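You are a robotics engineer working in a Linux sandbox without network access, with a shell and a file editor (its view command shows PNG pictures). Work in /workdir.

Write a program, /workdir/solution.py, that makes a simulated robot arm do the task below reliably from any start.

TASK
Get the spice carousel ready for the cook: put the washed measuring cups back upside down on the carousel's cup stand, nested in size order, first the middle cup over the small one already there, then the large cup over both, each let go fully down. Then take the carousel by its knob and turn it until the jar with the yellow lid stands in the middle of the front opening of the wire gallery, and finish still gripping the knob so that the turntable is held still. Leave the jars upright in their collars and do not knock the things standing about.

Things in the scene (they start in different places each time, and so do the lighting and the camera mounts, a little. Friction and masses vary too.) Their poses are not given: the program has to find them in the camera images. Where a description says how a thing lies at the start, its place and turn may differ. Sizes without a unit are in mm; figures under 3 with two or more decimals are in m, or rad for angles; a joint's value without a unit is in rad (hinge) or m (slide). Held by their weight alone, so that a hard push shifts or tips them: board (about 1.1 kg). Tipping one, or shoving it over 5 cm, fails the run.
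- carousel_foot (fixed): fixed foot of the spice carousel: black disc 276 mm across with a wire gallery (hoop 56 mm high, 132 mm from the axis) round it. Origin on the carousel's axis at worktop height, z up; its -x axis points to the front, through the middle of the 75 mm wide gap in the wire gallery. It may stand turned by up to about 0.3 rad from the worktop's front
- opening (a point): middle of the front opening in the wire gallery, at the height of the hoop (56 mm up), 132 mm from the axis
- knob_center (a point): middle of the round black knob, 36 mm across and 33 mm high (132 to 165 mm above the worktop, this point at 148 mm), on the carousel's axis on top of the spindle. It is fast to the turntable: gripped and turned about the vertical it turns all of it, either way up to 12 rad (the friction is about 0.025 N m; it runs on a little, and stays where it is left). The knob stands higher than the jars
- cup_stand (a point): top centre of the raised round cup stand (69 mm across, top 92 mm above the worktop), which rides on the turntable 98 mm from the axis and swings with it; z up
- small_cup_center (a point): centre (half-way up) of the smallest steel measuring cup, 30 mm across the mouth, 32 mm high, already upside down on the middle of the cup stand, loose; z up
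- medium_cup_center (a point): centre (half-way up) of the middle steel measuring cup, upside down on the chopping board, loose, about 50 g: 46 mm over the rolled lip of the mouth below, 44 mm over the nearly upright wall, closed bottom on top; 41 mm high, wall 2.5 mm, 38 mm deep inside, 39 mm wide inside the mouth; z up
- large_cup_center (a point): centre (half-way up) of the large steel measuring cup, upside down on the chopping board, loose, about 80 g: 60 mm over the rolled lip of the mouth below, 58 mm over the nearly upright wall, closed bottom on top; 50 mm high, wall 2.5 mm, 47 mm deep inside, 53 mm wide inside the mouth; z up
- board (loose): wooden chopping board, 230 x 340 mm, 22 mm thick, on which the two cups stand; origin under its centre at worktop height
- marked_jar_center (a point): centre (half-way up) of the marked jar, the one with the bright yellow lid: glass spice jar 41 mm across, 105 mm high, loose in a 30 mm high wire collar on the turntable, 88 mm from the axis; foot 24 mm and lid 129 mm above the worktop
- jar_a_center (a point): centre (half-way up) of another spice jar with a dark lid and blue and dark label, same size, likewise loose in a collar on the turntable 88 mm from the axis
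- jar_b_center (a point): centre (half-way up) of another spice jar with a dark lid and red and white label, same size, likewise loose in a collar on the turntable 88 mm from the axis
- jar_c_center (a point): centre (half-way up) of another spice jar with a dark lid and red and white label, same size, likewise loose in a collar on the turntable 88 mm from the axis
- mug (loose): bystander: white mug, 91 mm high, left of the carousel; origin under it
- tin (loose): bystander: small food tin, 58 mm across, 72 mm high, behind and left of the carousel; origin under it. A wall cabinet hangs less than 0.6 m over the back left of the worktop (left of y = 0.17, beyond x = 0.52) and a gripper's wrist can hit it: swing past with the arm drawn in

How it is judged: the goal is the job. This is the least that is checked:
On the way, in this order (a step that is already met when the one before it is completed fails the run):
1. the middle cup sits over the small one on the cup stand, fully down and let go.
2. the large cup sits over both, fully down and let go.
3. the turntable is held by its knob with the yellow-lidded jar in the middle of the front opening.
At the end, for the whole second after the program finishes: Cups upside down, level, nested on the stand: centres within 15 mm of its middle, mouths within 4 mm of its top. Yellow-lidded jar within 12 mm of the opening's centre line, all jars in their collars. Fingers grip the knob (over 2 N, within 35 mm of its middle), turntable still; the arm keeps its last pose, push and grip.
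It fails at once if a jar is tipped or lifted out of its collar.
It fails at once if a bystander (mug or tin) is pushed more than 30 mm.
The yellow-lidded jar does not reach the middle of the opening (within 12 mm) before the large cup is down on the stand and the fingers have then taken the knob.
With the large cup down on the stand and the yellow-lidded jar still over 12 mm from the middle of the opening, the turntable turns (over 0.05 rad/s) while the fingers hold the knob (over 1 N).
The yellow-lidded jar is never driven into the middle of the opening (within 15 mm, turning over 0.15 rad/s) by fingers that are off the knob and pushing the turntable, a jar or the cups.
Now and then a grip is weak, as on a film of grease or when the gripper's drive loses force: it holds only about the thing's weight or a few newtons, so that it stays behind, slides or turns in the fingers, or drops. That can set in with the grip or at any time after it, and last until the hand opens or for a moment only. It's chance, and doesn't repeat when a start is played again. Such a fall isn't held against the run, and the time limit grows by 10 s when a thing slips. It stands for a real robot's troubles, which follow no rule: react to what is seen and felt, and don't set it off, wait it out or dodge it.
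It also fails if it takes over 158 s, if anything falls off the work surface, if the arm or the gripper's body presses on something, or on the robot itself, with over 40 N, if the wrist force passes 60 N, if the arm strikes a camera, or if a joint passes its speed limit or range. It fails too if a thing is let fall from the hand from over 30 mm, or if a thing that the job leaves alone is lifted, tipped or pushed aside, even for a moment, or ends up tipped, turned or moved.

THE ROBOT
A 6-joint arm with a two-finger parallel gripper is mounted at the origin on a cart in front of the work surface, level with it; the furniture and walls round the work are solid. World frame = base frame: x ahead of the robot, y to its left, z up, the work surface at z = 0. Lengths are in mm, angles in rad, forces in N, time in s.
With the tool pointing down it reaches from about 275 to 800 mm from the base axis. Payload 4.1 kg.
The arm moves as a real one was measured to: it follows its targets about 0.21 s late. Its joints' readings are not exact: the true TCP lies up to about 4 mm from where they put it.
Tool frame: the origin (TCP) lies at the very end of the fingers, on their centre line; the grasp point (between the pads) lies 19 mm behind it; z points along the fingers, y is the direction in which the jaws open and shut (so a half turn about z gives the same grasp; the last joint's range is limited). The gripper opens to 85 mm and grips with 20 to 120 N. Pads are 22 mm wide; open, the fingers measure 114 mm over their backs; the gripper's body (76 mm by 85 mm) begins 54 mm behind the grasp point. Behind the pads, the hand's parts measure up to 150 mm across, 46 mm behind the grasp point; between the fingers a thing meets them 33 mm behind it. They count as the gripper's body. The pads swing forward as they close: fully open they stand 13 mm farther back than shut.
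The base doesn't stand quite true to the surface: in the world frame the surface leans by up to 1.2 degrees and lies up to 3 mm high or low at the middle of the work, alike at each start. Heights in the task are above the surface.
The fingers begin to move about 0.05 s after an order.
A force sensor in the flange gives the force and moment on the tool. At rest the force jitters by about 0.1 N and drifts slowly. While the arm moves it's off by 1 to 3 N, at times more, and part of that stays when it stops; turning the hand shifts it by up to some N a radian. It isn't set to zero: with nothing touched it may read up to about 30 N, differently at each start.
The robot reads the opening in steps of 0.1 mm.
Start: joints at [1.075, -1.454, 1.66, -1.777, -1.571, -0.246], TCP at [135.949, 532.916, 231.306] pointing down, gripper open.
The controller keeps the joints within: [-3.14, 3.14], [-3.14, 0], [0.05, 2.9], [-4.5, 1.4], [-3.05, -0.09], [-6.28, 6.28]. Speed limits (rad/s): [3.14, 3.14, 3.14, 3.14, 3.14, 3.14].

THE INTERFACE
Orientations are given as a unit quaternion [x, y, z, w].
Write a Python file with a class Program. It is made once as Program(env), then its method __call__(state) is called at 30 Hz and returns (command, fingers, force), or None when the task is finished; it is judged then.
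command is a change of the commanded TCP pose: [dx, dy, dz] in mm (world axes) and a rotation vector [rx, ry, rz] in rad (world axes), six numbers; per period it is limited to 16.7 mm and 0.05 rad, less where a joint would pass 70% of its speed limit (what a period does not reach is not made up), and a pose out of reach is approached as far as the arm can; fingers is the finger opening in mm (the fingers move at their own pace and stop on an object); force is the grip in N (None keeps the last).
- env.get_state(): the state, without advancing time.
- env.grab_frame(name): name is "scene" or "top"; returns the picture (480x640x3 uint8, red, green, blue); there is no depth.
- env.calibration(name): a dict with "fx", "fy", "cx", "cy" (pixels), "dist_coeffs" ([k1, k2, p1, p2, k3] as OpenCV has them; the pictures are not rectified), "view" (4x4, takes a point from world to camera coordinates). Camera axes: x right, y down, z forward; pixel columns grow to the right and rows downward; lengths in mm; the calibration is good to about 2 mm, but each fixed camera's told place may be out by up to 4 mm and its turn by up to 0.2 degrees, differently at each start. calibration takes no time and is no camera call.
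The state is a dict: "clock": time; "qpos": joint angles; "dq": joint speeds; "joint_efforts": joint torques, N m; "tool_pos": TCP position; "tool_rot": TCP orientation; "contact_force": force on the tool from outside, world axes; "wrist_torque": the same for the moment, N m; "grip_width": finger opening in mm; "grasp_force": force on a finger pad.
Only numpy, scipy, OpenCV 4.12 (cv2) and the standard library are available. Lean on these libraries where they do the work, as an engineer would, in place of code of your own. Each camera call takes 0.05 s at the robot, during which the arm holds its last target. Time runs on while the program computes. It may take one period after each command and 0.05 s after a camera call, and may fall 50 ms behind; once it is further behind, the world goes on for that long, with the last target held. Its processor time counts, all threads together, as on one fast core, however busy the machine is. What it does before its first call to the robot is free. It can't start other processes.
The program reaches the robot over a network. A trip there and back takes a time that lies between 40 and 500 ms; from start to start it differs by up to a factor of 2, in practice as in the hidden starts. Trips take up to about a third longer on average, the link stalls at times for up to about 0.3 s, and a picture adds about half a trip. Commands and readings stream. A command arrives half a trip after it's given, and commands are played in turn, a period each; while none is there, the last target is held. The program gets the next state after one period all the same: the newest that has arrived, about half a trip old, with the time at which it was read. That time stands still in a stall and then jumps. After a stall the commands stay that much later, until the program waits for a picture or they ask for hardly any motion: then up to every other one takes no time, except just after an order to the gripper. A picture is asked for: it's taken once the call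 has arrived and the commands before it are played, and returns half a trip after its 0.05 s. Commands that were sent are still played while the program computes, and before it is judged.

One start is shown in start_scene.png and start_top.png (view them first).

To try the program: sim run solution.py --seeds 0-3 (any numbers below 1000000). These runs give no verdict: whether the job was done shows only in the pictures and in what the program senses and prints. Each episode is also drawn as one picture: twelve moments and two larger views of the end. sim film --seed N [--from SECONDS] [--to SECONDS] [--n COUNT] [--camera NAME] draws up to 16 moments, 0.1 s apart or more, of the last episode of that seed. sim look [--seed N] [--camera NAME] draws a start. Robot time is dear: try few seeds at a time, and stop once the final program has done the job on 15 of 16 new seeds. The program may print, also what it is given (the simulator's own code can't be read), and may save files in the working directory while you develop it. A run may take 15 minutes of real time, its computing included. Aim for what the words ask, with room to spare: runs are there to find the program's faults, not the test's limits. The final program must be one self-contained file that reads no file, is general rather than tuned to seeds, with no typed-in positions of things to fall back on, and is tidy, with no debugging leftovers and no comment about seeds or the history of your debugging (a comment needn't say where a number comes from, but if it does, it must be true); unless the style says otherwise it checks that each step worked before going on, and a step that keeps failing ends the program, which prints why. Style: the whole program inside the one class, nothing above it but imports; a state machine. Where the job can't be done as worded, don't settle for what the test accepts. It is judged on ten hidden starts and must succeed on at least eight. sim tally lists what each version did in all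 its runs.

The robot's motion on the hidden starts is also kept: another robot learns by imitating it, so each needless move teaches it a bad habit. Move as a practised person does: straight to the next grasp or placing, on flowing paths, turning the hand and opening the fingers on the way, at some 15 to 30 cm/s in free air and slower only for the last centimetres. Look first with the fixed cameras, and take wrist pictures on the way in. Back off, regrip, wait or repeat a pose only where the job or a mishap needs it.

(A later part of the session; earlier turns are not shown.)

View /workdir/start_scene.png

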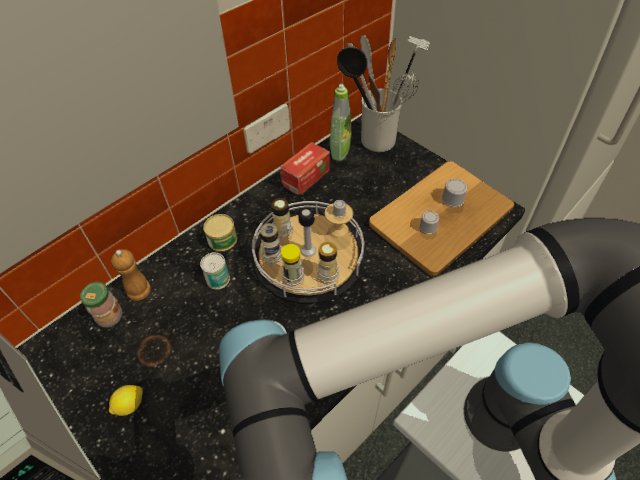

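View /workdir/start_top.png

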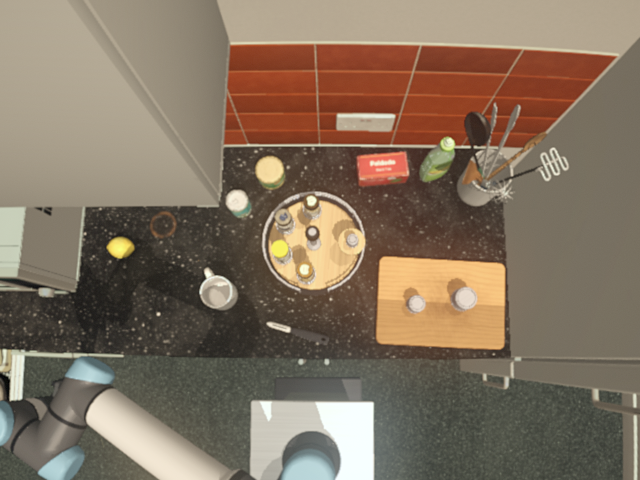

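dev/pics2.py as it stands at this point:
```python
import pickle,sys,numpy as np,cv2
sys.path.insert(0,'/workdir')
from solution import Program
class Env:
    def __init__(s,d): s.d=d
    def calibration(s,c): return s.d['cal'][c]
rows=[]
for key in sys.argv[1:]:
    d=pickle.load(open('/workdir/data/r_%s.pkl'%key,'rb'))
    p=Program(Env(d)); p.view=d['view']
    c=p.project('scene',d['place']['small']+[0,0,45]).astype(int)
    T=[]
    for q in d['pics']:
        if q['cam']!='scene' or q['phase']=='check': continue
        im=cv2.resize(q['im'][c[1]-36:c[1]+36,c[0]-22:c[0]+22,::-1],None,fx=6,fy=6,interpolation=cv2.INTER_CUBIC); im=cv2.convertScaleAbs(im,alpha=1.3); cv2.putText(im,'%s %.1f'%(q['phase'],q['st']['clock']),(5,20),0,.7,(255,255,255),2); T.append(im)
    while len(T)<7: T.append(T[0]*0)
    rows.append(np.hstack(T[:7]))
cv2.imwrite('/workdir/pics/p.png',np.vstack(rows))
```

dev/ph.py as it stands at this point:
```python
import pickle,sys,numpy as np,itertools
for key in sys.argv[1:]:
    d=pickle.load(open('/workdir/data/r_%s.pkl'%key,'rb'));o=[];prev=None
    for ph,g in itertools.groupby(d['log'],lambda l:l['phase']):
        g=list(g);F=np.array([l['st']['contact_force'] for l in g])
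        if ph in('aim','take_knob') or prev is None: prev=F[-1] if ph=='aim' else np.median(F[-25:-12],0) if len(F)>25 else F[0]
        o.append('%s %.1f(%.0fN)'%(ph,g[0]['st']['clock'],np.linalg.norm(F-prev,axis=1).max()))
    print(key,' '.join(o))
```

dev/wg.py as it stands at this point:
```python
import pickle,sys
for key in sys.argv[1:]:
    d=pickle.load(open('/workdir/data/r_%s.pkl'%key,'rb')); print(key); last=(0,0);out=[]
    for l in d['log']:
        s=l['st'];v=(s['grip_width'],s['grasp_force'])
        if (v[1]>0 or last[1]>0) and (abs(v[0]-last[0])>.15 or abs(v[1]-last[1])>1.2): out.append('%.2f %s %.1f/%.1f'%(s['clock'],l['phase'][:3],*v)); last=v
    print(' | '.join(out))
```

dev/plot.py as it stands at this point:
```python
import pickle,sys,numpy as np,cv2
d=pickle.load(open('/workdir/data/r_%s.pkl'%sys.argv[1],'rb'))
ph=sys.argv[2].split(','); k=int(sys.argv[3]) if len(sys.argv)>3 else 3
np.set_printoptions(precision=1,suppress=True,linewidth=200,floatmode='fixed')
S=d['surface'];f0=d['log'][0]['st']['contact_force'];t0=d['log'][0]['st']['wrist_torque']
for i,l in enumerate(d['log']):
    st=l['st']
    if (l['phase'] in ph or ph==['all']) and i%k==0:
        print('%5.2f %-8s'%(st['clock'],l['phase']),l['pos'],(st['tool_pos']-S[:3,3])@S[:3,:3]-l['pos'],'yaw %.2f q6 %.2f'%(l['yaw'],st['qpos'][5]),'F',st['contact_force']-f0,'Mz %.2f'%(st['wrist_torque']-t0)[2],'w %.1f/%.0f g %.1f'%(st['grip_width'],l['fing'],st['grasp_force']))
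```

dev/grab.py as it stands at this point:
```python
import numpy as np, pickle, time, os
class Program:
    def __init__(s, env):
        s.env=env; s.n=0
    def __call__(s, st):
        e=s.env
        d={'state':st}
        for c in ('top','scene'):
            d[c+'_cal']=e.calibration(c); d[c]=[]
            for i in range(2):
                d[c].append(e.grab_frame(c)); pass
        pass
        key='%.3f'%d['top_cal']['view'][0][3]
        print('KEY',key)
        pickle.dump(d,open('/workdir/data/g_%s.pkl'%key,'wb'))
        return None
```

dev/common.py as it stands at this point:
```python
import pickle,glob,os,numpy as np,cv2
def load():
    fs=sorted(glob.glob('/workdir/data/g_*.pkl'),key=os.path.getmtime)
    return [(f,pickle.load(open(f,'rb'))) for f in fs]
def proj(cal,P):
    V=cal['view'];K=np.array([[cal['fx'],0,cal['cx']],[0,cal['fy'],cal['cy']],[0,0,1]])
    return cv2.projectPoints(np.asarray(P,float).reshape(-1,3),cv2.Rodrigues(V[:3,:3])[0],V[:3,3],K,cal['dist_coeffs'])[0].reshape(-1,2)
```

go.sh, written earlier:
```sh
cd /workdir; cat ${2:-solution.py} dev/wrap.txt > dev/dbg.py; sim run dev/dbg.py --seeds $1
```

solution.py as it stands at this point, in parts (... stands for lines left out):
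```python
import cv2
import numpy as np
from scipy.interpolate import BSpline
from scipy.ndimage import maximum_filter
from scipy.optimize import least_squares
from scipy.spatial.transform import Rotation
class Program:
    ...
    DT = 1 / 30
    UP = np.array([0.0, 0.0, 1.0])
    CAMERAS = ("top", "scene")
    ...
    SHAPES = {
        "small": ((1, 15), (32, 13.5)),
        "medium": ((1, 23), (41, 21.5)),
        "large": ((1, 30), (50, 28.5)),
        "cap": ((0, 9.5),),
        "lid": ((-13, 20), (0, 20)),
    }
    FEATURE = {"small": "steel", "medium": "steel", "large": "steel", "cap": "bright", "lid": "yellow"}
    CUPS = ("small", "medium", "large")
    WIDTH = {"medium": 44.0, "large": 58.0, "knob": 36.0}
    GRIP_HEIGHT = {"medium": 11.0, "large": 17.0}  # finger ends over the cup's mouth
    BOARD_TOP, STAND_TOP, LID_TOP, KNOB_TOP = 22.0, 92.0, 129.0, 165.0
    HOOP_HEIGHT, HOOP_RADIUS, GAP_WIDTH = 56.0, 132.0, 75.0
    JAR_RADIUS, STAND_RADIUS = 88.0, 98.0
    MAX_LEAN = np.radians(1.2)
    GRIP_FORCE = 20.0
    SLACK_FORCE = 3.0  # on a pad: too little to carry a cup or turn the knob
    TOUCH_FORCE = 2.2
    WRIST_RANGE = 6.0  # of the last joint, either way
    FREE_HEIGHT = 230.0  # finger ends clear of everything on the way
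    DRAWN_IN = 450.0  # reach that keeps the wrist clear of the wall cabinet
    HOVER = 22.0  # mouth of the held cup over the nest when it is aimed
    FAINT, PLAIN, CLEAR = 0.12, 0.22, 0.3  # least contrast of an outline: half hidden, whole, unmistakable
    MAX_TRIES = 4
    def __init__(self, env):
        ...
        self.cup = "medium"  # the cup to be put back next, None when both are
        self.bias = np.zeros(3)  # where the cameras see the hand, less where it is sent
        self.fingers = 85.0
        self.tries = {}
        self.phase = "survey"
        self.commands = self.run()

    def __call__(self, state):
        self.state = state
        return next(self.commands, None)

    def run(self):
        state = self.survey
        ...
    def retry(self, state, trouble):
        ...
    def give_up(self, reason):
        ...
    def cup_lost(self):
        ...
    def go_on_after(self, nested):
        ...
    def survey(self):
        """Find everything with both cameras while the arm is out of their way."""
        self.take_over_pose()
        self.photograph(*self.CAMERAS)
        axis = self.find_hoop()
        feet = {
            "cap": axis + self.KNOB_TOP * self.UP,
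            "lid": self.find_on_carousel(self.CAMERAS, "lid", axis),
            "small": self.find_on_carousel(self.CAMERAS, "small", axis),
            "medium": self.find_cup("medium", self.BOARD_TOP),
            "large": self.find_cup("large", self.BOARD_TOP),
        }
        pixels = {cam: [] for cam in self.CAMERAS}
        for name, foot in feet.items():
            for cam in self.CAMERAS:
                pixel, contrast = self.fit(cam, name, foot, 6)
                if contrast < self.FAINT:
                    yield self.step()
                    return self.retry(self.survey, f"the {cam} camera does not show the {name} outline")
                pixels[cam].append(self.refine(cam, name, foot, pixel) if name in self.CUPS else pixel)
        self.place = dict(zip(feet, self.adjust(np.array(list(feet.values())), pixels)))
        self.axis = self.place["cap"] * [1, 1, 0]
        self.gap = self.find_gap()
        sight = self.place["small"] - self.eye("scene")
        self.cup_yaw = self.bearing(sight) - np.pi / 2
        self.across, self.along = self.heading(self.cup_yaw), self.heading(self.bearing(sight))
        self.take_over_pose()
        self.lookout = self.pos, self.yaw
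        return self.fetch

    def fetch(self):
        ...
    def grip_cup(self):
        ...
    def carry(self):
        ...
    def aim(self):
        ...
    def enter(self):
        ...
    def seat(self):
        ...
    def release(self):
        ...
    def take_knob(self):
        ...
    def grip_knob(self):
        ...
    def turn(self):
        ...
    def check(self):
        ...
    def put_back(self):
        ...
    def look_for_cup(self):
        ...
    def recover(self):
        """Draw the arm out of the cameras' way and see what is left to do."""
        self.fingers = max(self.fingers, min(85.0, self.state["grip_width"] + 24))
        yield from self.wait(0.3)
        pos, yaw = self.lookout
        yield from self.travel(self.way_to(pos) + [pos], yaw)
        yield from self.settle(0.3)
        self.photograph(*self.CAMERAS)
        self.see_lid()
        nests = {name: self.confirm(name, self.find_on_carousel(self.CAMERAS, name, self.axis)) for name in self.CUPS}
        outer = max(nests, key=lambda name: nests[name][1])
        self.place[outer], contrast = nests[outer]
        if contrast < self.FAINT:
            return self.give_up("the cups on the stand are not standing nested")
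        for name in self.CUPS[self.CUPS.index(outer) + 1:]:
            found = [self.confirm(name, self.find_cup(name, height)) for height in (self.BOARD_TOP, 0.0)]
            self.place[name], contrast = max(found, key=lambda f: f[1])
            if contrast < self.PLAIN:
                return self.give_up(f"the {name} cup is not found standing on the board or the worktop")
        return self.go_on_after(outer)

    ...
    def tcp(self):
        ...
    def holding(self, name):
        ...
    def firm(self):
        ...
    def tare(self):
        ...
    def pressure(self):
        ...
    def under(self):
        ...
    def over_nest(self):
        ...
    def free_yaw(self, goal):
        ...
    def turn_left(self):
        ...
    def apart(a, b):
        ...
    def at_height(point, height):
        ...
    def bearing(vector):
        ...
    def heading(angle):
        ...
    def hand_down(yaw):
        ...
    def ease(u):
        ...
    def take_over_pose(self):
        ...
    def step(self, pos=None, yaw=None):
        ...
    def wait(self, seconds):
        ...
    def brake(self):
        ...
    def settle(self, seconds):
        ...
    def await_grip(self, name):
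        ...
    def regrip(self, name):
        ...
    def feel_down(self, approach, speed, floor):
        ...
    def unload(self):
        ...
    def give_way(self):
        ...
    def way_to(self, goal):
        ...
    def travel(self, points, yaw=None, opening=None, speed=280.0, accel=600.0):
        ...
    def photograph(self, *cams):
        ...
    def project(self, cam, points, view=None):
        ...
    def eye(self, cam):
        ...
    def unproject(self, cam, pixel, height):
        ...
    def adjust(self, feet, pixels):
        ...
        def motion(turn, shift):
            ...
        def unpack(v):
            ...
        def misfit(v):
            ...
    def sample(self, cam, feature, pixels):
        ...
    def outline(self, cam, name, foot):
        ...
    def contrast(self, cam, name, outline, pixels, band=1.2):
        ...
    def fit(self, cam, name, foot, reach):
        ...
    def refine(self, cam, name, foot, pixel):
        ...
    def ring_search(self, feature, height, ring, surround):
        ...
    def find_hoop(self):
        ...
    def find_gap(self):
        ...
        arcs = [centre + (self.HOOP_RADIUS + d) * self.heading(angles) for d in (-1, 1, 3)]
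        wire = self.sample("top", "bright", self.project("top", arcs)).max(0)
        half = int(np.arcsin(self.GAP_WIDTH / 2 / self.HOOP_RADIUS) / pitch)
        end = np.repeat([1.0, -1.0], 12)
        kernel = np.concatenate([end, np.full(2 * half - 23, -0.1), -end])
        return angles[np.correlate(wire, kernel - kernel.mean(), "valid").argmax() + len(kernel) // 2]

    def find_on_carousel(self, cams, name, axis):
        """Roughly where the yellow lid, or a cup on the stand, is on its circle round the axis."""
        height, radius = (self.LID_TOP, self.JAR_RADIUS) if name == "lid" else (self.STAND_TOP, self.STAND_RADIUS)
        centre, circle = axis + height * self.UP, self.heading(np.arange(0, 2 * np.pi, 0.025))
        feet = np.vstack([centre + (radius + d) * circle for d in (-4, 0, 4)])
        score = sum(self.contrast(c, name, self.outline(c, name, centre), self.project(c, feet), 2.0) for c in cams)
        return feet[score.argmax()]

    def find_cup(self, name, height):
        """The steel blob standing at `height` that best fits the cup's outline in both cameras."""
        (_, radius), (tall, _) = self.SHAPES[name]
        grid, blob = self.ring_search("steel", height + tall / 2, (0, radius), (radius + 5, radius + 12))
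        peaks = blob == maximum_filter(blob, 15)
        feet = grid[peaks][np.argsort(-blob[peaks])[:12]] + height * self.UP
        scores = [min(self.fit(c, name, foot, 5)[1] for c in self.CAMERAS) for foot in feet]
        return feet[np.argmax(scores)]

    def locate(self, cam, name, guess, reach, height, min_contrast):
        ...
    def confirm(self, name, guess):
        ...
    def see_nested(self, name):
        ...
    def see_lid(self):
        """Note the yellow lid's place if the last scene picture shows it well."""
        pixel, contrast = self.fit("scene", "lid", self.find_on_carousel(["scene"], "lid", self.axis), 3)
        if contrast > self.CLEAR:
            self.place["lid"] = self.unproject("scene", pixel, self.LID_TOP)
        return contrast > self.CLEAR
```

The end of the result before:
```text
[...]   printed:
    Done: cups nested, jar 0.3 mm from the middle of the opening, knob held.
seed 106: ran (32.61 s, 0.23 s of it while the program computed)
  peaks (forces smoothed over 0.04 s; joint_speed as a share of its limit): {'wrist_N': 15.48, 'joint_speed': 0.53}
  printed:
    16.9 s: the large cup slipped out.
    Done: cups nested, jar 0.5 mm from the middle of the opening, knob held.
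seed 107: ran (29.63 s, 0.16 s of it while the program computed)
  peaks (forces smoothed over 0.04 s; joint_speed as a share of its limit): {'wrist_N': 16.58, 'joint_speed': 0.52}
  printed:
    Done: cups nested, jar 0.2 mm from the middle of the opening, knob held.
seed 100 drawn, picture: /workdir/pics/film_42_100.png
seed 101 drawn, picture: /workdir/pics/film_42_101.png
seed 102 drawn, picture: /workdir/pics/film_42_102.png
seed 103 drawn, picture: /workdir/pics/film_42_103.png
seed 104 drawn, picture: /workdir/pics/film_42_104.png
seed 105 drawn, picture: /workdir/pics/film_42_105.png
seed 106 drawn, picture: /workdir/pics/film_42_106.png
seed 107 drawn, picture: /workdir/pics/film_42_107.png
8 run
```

```bash
cd /workdir; cp pics/film_42_101.png pics/keep101.png; bash dev/go.sh 103-104 | grep -v drawn > dev/out.txt; cat dev/out.txt; cd dev; K=$(grep KEY out.txt | awk '{print $2}'); python3 pics2.py $K; python3 ph.py $K; python3 wg.py $K; python3 plot.py $(echo $K | cut -d' ' -f1) enter 4 | head -40
```

View /workdir/pics/p.png

View /workdir/pics/keep101.png

```text
seed 103: ran (44.43 s, 0.21 s of it while the program computed)
  peaks (forces smoothed over 0.04 s; joint_speed as a share of its limit): {'wrist_N': 18.68, 'joint_speed': 0.22}
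  printed:
    KEY -31.248
      aim medium lat 2.1 along 0.1 hold 11.2
    11.7 s: the medium cup caught on the nest.
      aim medium lat -0.4 along 1.2 hold 11.2
    14.9 s: the medium cup caught on the nest.
      aim medium lat 1.8 along -2.4 hold 13.9
    25.9 s: the medium cup caught on the nest.
      aim medium lat 0.3 along 1.3 hold 18.8
    29.7 s: the medium cup does not go down.
      aim medium lat 2.1 along -0.0 hold 26.3
    Giving up: the medium cup caught on the nest, 4 times.
seed 104: ran (31.08 s, 0.12 s of it while the program computed)
  peaks (forces smoothed over 0.04 s; joint_speed as a share of its limit): {'wrist_N': 35.9, 'joint_speed': 0.35}
  printed:
    KEY -9.151
      aim medium lat 2.9 along 0.7 hold 11.2
      seat 0.3
      nested medium True c 0.31 rel 0.5 1.1
      aim large lat 2.9 along 0.9 hold 17.4
      seat 0.6
      nested large True c 0.37 rel 0.3 1.9
      lid True -2.992 -> -3.034
      lid True -3.034 -> 0.018
    Done: cups nested, jar 1.6 mm from the middle of the opening, knob held.
2 run
-31.248 fetch 0.0(5N) grip_cup 6.3(2N) carry 6.9(3N) aim 8.9(2N) enter 9.4(21N) aim 11.7(18N) enter 12.1(17N) put_back 14.9(18N) grip_cup 21.1(2N) carry 21.1(3N) aim 23.1(3N) enter 23.6(14N) aim 25.9(15N) enter 26.4(1N) seat 29.1(17N) put_back 29.7(18N) grip_cup 37.3(1N) carry 37.4(3N) aim 39.4(2N) enter 39.8(11N)
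-9.151 fetch 0.0(5N) grip_cup 5.6(2N) carry 6.1(8N) aim 7.7(3N) enter 8.1(2N) seat 10.5(2N) release 11.7(14N) fetch 12.1(15N) carry 14.8(6N) aim 17.2(2N) enter 17.7(2N) seat 20.0(2N) release 21.4(21N) take_knob 21.8(19N) turn 24.0(35N) check 28.7(18N)
-31.248
6.90 gri 45.7/0.6 | 6.93 car 44.4/20.1 | 11.24 ent 44.4/22.1 | 11.31 ent 44.4/20.5 | 11.34 ent 44.2/18.2 | 11.44 ent 44.0/18.1 | 11.64 ent 43.8/18.3 | 11.97 aim 43.7/20.0 | 14.55 ent 43.7/21.3 | 20.48 put 44.1/2.6 | 20.52 put 48.3/0.0 | 21.12 gri 44.6/0.6 | 21.15 car 43.6/21.4 | 25.52 ent 43.6/19.8 | 29.27 sea 43.6/21.0 | 29.61 sea 43.6/22.3 | 29.94 put 43.6/20.7 | 36.24 put 43.6/22.0 | 36.71 put 44.1/1.3 | 36.74 put 48.3/0.0 | 37.38 car 43.5/21.2
-9.151
6.11 car 44.4/19.7 | 12.39 fet 46.7/0.0 | 15.38 car 59.5/20.6 | 21.40 rel 59.5/22.3 | 22.10 tak 61.8/0.0 | 24.58 tur 35.3/22.3 | 25.15 tur 35.3/21.1
10.24 enter    [650.1  -8.8 155.5] [-0.5 -0.7  1.7] yaw -2.25 q6 0.44 F [-3.4 -2.0 -0.1] Mz -0.04 w 44.4/0 g 20.5
10.38 enter    [650.7  -7.9 146.9] [-1.2 -1.5 10.2] yaw -2.25 q6 0.44 F [-3.5 -1.3 -0.0] Mz -0.06 w 44.4/0 g 20.5
10.51 enter    [650.8  -7.7 136.7] [-1.3 -1.7 20.5] yaw -2.25 q6 0.44 F [-3.3 -1.7 -0.0] Mz -0.06 w 44.4/0 g 20.5
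10.64 enter    [650.8  -7.7 133.2] [-1.3 -1.7 23.9] yaw -2.25 q6 0.44 F [-3.3 -1.7  0.1] Mz -0.04 w 44.4/0 g 20.5
10.78 enter    [650.8  -7.7 132.4] [-1.3 -1.7 24.7] yaw -2.25 q6 0.44 F [-3.4 -1.6 -0.1] Mz -0.06 w 44.4/0 g 20.5
10.91 enter    [650.8  -7.7 131.6] [-1.0 -1.3 24.4] yaw -2.25 q6 0.44 F [-3.4 -1.8  0.0] Mz -0.03 w 44.4/0 g 20.5
11.04 enter    [650.8  -7.7 130.8] [-0.4 -0.7 19.7] yaw -2.25 q6 0.44 F [-3.3 -1.9  0.6] Mz -0.06 w 44.4/0 g 20.5
11.18 enter    [650.8  -7.7 130.0] [-0.2 -0.2 12.1] yaw -2.25 q6 0.45 F [-3.0 -1.2  0.2] Mz -0.05 w 44.4/0 g 20.5
11.31 enter    [650.8  -7.7 132.7] [ 0.9 -0.4  5.4] yaw -2.25 q6 0.45 F [-2.4 -2.0 21.0] Mz -0.00 w 44.4/0 g 20.5
11.44 enter    [650.8  -7.7 145.5] [  0.9  -0.2 -10.1] yaw -2.25 q6 0.45 F [-2.2 -1.3 17.2] Mz -0.03 w 44.0/0 g 18.1
11.57 enter    [650.8  -7.7 155.9] [  1.0  -0.3 -21.7] yaw -2.25 q6 0.45 F [-2.3 -1.4 16.4] Mz -0.03 w 43.9/0 g 18.2
13.05 enter    [653.5  -9.4 156.6] [-2.7  1.6  0.6] yaw -2.25 q6 0.45 F [-3.1 -0.8 -1.2] Mz -0.05 w 43.6/0 g 20.6
13.18 enter    [660.2 -13.4 151.5] [-9.4  5.7  5.7] yaw -2.25 q6 0.45 F [-2.9 -1.2 -1.0] Mz -0.04 w 43.6/0 g 20.6
13.32 enter    [663.5 -15.5 140.4] [-12.7   7.7  16.8] yaw -2.25 q6 0.45 F [-3.2 -1.0 -1.1] Mz -0.06 w 43.6/0 g 20.6
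13.45 enter    [663.7 -15.6 134.0] [-12.9   7.9  23.1] yaw -2.25 q6 0.45 F [-3.0 -1.4 -1.3] Mz -0.02 w 43.6/0 g 20.6
13.58 enter    [663.7 -15.6 132.8] [-12.9   7.8  24.3] yaw -2.25 q6 0.45 F [-3.5 -1.3 -1.0] Mz -0.04 w 43.6/0 g 20.6
13.72 enter    [663.7 -15.6 132.0] [-11.2   6.9  24.7] yaw -2.25 q6 0.44 F [-3.2 -1.4 -0.5] Mz -0.05 w 43.6/0 g 20.6
13.85 enter    [663.7 -15.6 131.2] [-6.7  4.1 22.4] yaw -2.25 q6 0.44 F [-3.0 -1.5 -0.4] Mz -0.06 w 43.6/0 g 20.6
13.98 enter    [663.7 -15.6 130.4] [-2.6  1.6 15.4] yaw -2.25 q6 0.44 F [-3.4 -0.5 -1.4] Mz -0.04 w 43.6/0 g 20.6
14.12 enter    [663.7 -15.6 129.6] [-0.9  0.5  8.7] yaw -2.25 q6 0.44 F [-3.4 -1.5 -1.0] Mz -0.05 w 43.6/0 g 20.6
14.25 enter    [663.7 -15.6 128.8] [-0.3  0.2  5.8] yaw -2.25 q6 0.44 F [-3.6 -1.3 -0.8] Mz -0.02 w 43.6/0 g 20.6
14.38 enter    [663.7 -15.6 128.0] [-0.1  0.0  4.8] yaw -2.25 q6 0.44 F [-3.6 -1.2  0.6] Mz -0.05 w 43.6/0 g 20.7
14.52 enter    [663.7 -15.6 132.8] [ 0.1 -0.1 -0.6] yaw -2.25 q6 0.44 F [-3.6 -1.9  5.7] Mz -0.03 w 43.7/0 g 21.2
14.65 enter    [663.7 -15.6 146.5] [  0.4  -0.2 -14.7] yaw -2.25 q6 0.44 F [-3.2 -2.5  9.9] Mz -0.01 w 43.7/0 g 21.6
14.78 enter    [663.7 -15.6 156.0] [  0.6  -0.2 -24.6] yaw -2.25 q6 0.44 F [-4.0 -1.6 14.6] Mz -0.03 w 43.7/0 g 22.0
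24.52 enter    [667.0 -15.6 156.8] [-1.2  0.7  3.1] yaw -2.25 q6 0.44 F [-3.5 -1.1 -0.6] Mz -0.06 w 43.6/0 g 21.2
24.66 enter    [667.8 -16.1 146.6] [-2.0  1.2 13.3] yaw -2.25 q6 0.44 F [-3.8 -0.9 -0.6] Mz -0.05 w 43.6/0 g 21.2
24.79 enter    [667.9 -16.2 137.9] [-2.1  1.3 22.0] yaw -2.25 q6 0.44 F [-3.6 -1.2 -0.6] Mz -0.05 w 43.6/0 g 21.2
24.93 enter    [667.9 -16.2 135.7] [-2.1  1.3 24.1] yaw -2.25 q6 0.44 F [-3.7 -1.0 -0.7] Mz -0.08 w 43.6/0 g 21.2
25.06 enter    [667.9 -16.2 134.9] [-2.1  1.2 24.9] yaw -2.25 q6 0.44 F [-3.7 -1.2 -0.5] Mz -0.05 w 43.6/0 g 21.2
25.19 enter    [667.9 -16.2 134.1] [-1.4  0.8 23.8] yaw -2.25 q6 0.44 F [-3.8 -0.8 -0.3] Mz -0.05 w 43.6/0 g 21.2
25.32 enter    [667.9 -16.2 133.3] [-0.6  0.4 17.9] yaw -2.25 q6 0.44 F [-3.4 -1.2 -0.2] Mz -0.04 w 43.6/0 g 21.2
25.46 enter    [667.9 -16.2 132.5] [-0.2  0.1 10.5] yaw -2.25 q6 0.44 F [-3.8 -1.5  0.0] Mz -0.04 w 43.6/0 g 21.2
25.59 enter    [667.9 -16.2 137.7] [ 0.5 -0.1  1.6] yaw -2.25 q6 0.44 F [-1.3 -0.6 11.4] Mz -0.06 w 43.6/0 g 19.7
25.73 enter    [667.9 -16.2 151.8] [  0.7  -0.1 -14.4] yaw -2.25 q6 0.44 F [-1.4 -1.3 12.3] Mz -0.07 w 43.6/0 g 20.1
25.85 enter    [667.9 -16.2 159.6] [  0.8  -0.1 -23.2] yaw -2.25 q6 0.44 F [-1.3 -1.0 13.3] Mz -0.06 w 43.6/0 g 20.3
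26.39 enter    [667.8 -16.0 159.9] [  0.1  -0.1 -17.2] yaw -2.25 q6 0.44 F [-2.8 -0.6 -1.5] Mz -0.04 w 43.6/0 g 20.4
27.34 enter    [665.2 -13.6 156.3] [ 2.7 -2.5  3.6] yaw -2.25 q6 0.44 F [-3.2 -1.1 -1.3] Mz -0.04 w 43.6/0 g 20.4
27.48 enter    [663.9 -12.4 146.2] [ 4.0 -3.8 13.7] yaw -2.25 q6 0.44 F [-3.4 -0.9 -1.2] Mz -0.05 w 43.6/0 g 20.4
27.61 enter    [663.8 -12.4 141.0] [ 4.1 -3.8 18.8] yaw -2.25 q6 0.44 F [-3.2 -0.9 -1.3] Mz -0.05 w 43.6/0 g 20.4
```

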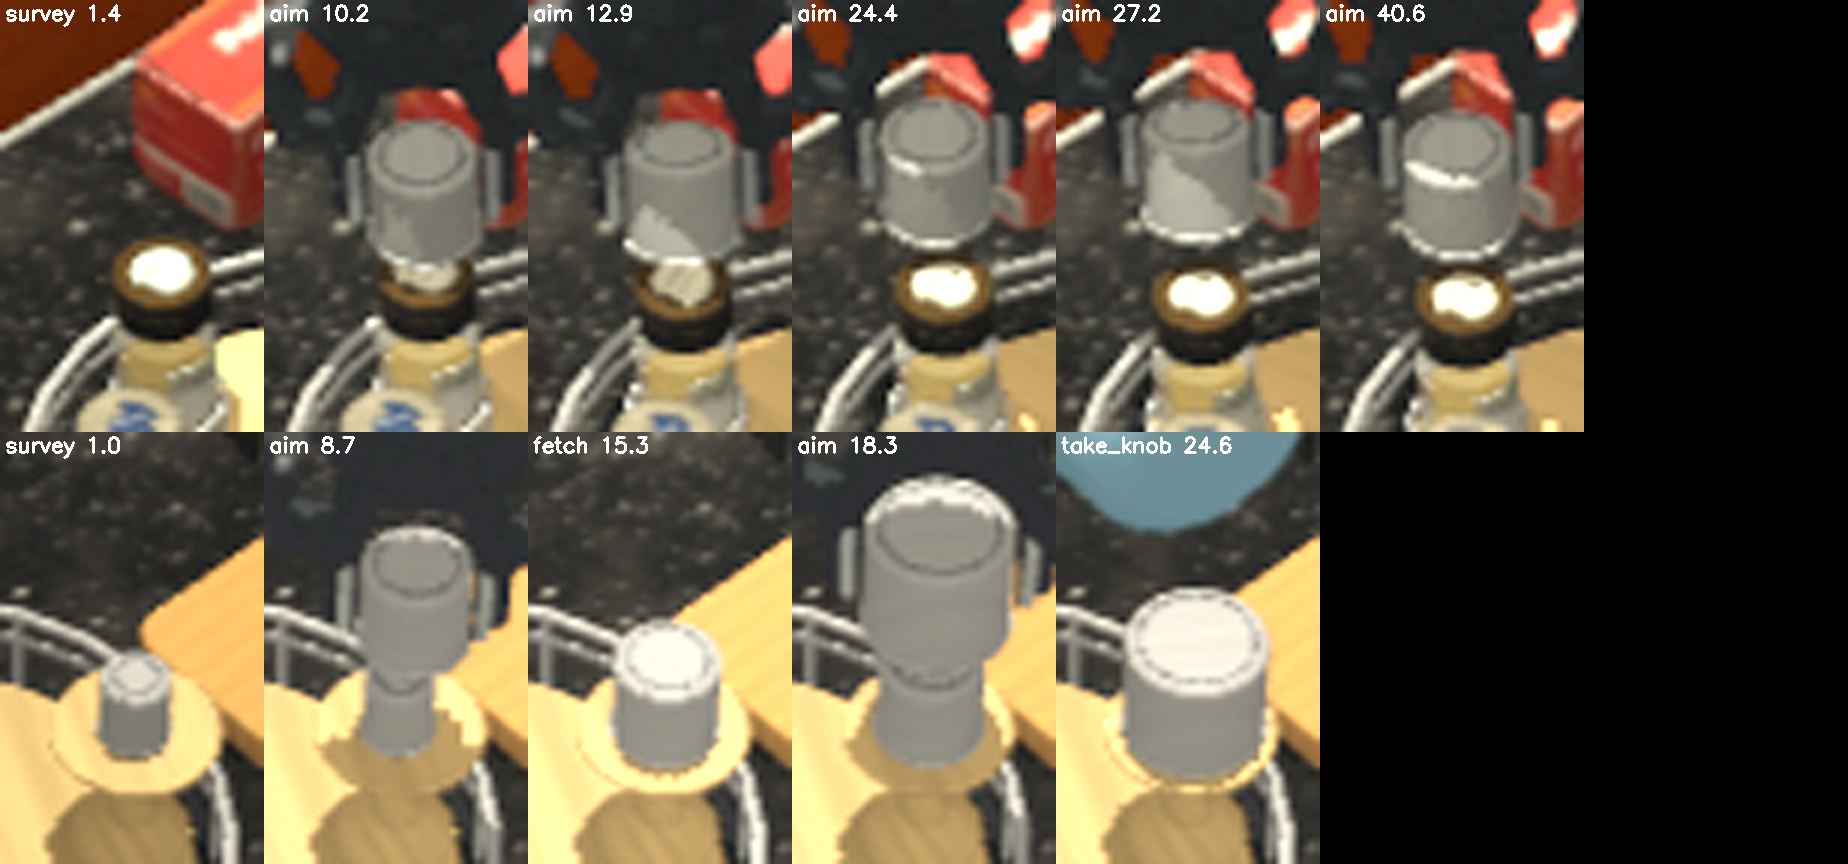

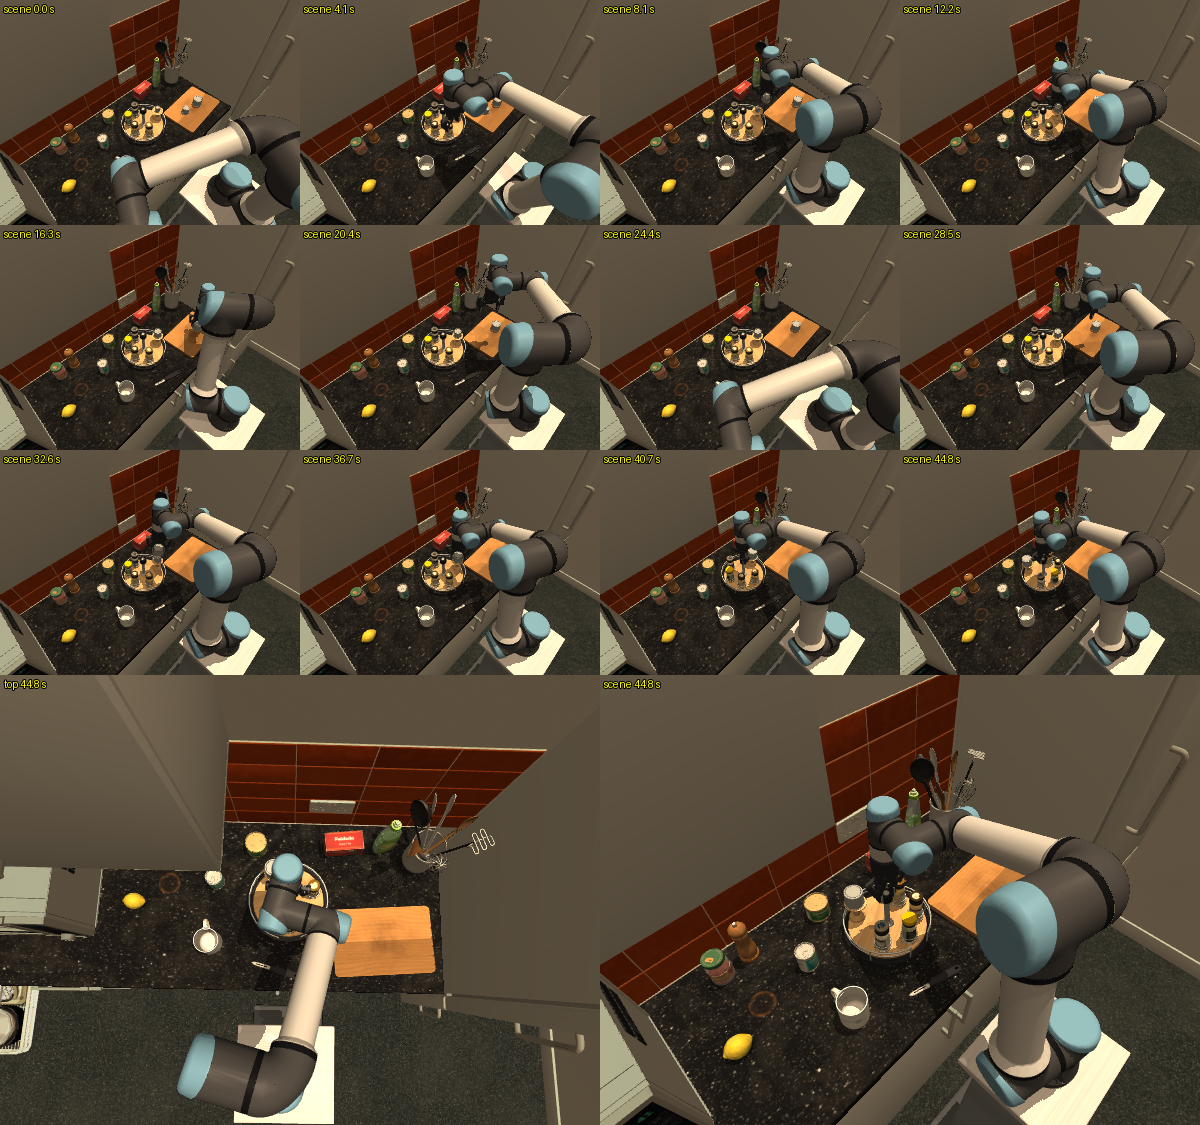

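```bash
cd /workdir; sed -i 's/range(2)/range(1)/' dev/grab.py; sim run dev/grab.py --seeds 100-139 | grep -c KEY; cd dev; cat > tv6.py <<'E'
from common import *
import sys
sys.path.insert(0,'/workdir')
from solution import Program
np.set_printoptions(precision=2,suppress=True,linewidth=200)
class Env:
    def __init__(s,d): s.d=d
    def calibration(s,c): return s.d[c+'_cal']
    def grab_frame(s,c): return s.d[c][0]
    def get_state(s): return s.d['state']
M=[]
for i,(f,d) in enumerate(load()):
    p=Program(Env(d)); p.photograph('top','scene'); ax=p.find_hoop()
    A=np.arange(0,2*np.pi,.025); circ=p.heading(A); c=ax+92*p.UP
    feet=np.vstack([c+(98+e)*circ for e in(-4,0,4)]); AA=np.tile(A,3)
    true=(AA>np.radians(215))&(AA<np.radians(300)); other=(AA<np.radians(200))|(AA>np.radians(315))
    con=[p.contrast(k,'small',p.outline(k,'small',c),p.project(k,feet),2.0) for k in p.CAMERAS]
    ins=[]
    for k in p.CAMERAS:
        o=p.outline(k,'small',c)[0]; o=np.vstack([o.mean(0)+q*(o-o.mean(0)) for q in(.35,.7)])
        ins.append(np.percentile(p.sample(k,'steel',p.project(k,feet)[:,None]+o),15,axis=1))
    ring=p.heading(np.linspace(0,6.28,24))
    wood=np.percentile(p.sample('top','warm',p.project('top',feet[:,None]+28*ring)),25,axis=1)
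    S=[sum(con),sum(con)+sum(ins),sum(con)+2*wood,sum(con)+sum(ins)+2*wood]
    M.append([s[true].max()-s[other].max() for s in S])
M=np.array(M);print(M.min(0),M.mean(0),M.std(0),len(M))
E
python3 tv6.py
```

```text
40
[-0.02  0.27  0.18  0.58] [0.27 0.8  0.49 1.06] [0.13 0.23 0.14 0.23] 54
```

```bash
cd /workdir; python3 - <<'E'
s=open('solution.py').read()
def rep(a,b):
    global s
    assert s.count(a)==1,(s.count(a),a)
    s=s.replace(a,b)
rep('''        score = sum(self.contrast(c, name, self.outline(c, name, centre), self.project(c, feet), 2.0) for c in cams)
''','''        score = 0
        for cam in cams:  # an outline that is filled with the thing's colour throughout
            outline, pixels = self.outline(cam, name, centre), self.project(cam, feet)
            middle = outline[0].mean(0)
            inside = np.vstack([middle + share * (outline[0] - middle) for share in (0.35, 0.7)])
            fill = np.percentile(self.sample(cam, self.FEATURE[name], pixels[:, None] + inside), 15, axis=1)
            score = score + self.contrast(cam, name, outline, pixels, 2.0) + fill
        if name == "small":  # unlike a jar's pale lid, it has the stand's bare wood all round it
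            around = self.project("top", feet[:, None] + 28 * circle[::10])
            score = score + 2 * np.percentile(self.sample("top", "warm", around), 25, axis=1)
''')
open('solution.py','w').write(s)
E
cd dev; cat > tv7.py <<'E'
exec(open('tv6.py').read().split('M=[]')[0])
import time
X=[]
for i,(f,d) in enumerate(load()):
    p=Program(Env(d)); p.state=d['state']; t=time.process_time(); assert list(p.survey())==[]; t=time.process_time()-t
    P=p.place;a=p.axis;b=lambda v:np.degrees(p.bearing(v-a));w=lambda x:(x+180)%360-180
    con=[min(p.fit(c,n,P[n],2)[1] for c in p.CAMERAS) for n in P]
    old=P['lid'].copy(); ok=p.see_lid()
    # runner-up cup blobs
    mg=[]
    for n in('medium','large'):
        (_, r), (tall, _) = p.SHAPES[n]
        from scipy.ndimage import maximum_filter
        g,bl=p.ring_search('steel',22+tall/2,(0,r),(r+5,r+12));pk=bl==maximum_filter(bl,15);ft=g[pk][np.argsort(-bl[pk])[:12]]+22*p.UP
        sc=np.array([min(p.fit(c,n,x,5)[1] for c in p.CAMERAS) for x in ft]);me=np.linalg.norm(ft-P[n],axis=1)<15
        mg+=[sc[me].max()-sc[~me].max(),np.argmax(me)]
    ys=[]
    for n in('medium','large'): p.cup=n; ys.append(p.free_yaw(P[n])-p.cup_yaw)
    X.append([t,p.apart(old,a),p.apart(P['small'],a),abs(abs(abs(w(b(old)-b(P['small'])))-125.5)-28),p.gap-np.pi,w(b(P['small'])-np.degrees(p.gap)),*con,ok*1.,p.apart(old,P['lid']),*mg,*ys,abs(p.turn_left())*88,p.apart(P['medium'],P['large']),P['medium'][1],P['large'][1],*p.surface[:2,2]*57.3])
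X=np.array(X)
for n,c in zip('t rl rs slot gap st-gap cap lid small med large ok dlid mgM rank mgL rank yM yL miss apart ym yl nx ny'.split(),X.T): print(n,np.sort(c)[[0,1,2,27,-3,-2,-1]],c.argmin(),c.argmax())
E
python3 tv7.py
```

```text
t [0.32 0.32 0.35 0.41 0.59 0.6  0.61] 8 40
rl [86.54 86.73 86.95 87.78 88.86 88.9  89.02] 44 50
rs [ 95.35  95.51  95.87  97.58  99.46  99.49 100.28] 51 0
slot [0.   0.01 0.03 0.59 1.71 1.79 1.81] 49 40
gap [-0.29 -0.29 -0.29 -0.    0.27  0.28  0.29] 0 49
st-gap [58.91 59.34 61.62 76.61 92.85 93.53 93.85] 13 40
cap [0.48 0.49 0.51 0.61 0.7  0.7  0.71] 35 19
lid [0.29 0.32 0.32 0.38 0.42 0.42 0.43] 29 26
small [0.16 0.17 0.2  0.26 0.3  0.3  0.3 ] 48 12
med [0.29 0.3  0.3  0.38 0.42 0.42 0.42] 7 19
large [0.31 0.33 0.33 0.38 0.44 0.45 0.46] 15 45
ok [1. 1. 1. 1. 1. 1. 1.] 0 0
dlid [0.11 0.22 0.23 0.65 1.09 1.17 1.53] 11 34
mgM [0.1  0.11 0.12 0.19 0.22 0.22 0.22] 30 11
rank [0. 0. 0. 0. 0. 0. 0.] 0 0
mgL [0.03 0.04 0.04 0.13 0.2  0.21 0.23] 5 42
rank [0. 0. 0. 0. 1. 1. 1.] 0 4
yM [0. 0. 0. 0. 0. 0. 0.] 0 0
yL [-0.39  0.    0.    0.    0.    0.    0.  ] 43 0
miss [  6.96   7.72  10.35 134.36 268.86 272.82 273.44] 33 38
apart [ 91.74  95.22  97.44 111.47 129.39 129.7  130.2 ] 1 15
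ym [-406.64 -405.33 -398.24 -287.38 -250.85 -249.3  -241.94] 15 42
yl [-408.8  -403.95 -403.86 -364.71 -250.52 -245.36 -234.67] 31 12
nx [-0.87 -0.87 -0.84 -0.23  0.28  0.29  0.31] 45 5
ny [-1.21 -1.21 -1.2  -1.12 -0.84 -0.83 -0.82] 40 3
```

```bash
cd /workdir; python3 - <<'E'
s=open('solution.py').read()
def rep(a,b):
    global s
    assert s.count(a)==1,(s.count(a),a)
    s=s.replace(a,b)
rep('''        axis = self.find_hoop()
''','''        self.axis = self.find_hoop()
''')
rep('"cap": axis +','"cap": self.axis +')
rep('"lid", axis)','"lid")'); rep('"small", axis)','"small")')
rep("name, self.axis)) for","name)) for"); rep('"lid", self.axis), 3)','"lid"), 3)')
rep("def find_on_carousel(self, cams, name, axis)","def find_on_carousel(self, cams, name)")
rep("centre, circle = axis +","centre, circle = self.axis +")
rep('''        peaks = blob == maximum_filter(blob, 15)
''','''        # The tin and the mug, which could pass for a cup, stand left of the carousel.
        peaks = (blob == maximum_filter(blob, 15)) & (grid[..., 1] < self.axis[1])
''')
rep("[:12]]","[:8]]")
open('solution.py','w').write(s)
E
cd dev; sed -i 's/pk=bl==maximum_filter(bl,15)/pk=(bl==maximum_filter(bl,15))\&(g[...,1]<p.axis[1])/; s/\[:12\]/[:8]/' tv7.py; python3 tv7.py | grep -E "^(t|mg|rank|rs|slot)"; 
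python3 - <<'E'
s=open('inj.txt').read()
s=s.replace("25 if s.phase=='turn' else 4; s._w=st['grip_width']+4","25 if s.phase=='turn' else 40; s._w=st['grip_width']+8")
s=s.replace("    def __call__","""    def take_knob(s):
        s.place['cap']=s.place['cap']+s._plan.get('knob',0)*s.along
        r=yield from _B2.take_knob(s); print('knob defl',(s.tcp()-s.pos)@s.along); return r
    def locate(s,cam,n,g,reach,h,m):
        if s.phase=='look_for_cup': print('   look',cam,n,reach,'%.2f'%s.fit(cam,n,g,reach)[1],s.pos.round(),g.round())
        return _B2.locate(s,cam,n,g,reach,h,m)
    def __call__""")
open('inj.txt','w').write(s)
import pickle,glob,os
fs=sorted(glob.glob('../data/g_*.pkl'),key=os.path.getmtime); print(fs[15])
E
python3 plot.py -9.151 turn 12 | head -3
```

```text
t [0.35 0.36 0.37 0.47 0.66 0.7  0.9 ] 38 7
rs [ 95.35  95.51  95.87  97.58  99.46  99.49 100.28] 51 0
slot [0.   0.01 0.03 0.59 1.71 1.79 1.81] 49 40
mgM [0.1  0.11 0.12 0.19 0.22 0.22 0.22] 30 11
rank [0. 0. 0. 0. 0. 0. 0.] 0 0
mgL [0.14 0.16 0.16 0.21 0.27 0.28 0.29] 15 8
rank [0. 0. 0. 0. 0. 0. 0.] 0 0
../data/g_9.959.pkl
24.65 turn     [564.3  -4.4 138.6] [ 1.1 -1.4  0.6] yaw -0.90 q6 -0.94 F [ 25.2 -24.1  -4.9] Mz -0.20 w 35.3/0 g 22.4
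25.05 turn     [565.3  -5.7 139.1] [ 0.2 -0.3  0.1] yaw -1.02 q6 -0.94 F [ 23.0 -22.2  -4.8] Mz -0.18 w 35.3/0 g 21.9
25.45 turn     [565.6  -6.2 139.3] [ 0.1 -0.2  0.1] yaw -1.28 q6 -0.88 F [ 9.0 -8.3 -2.8] Mz 0.00 w 35.3/0 g 20.4
```

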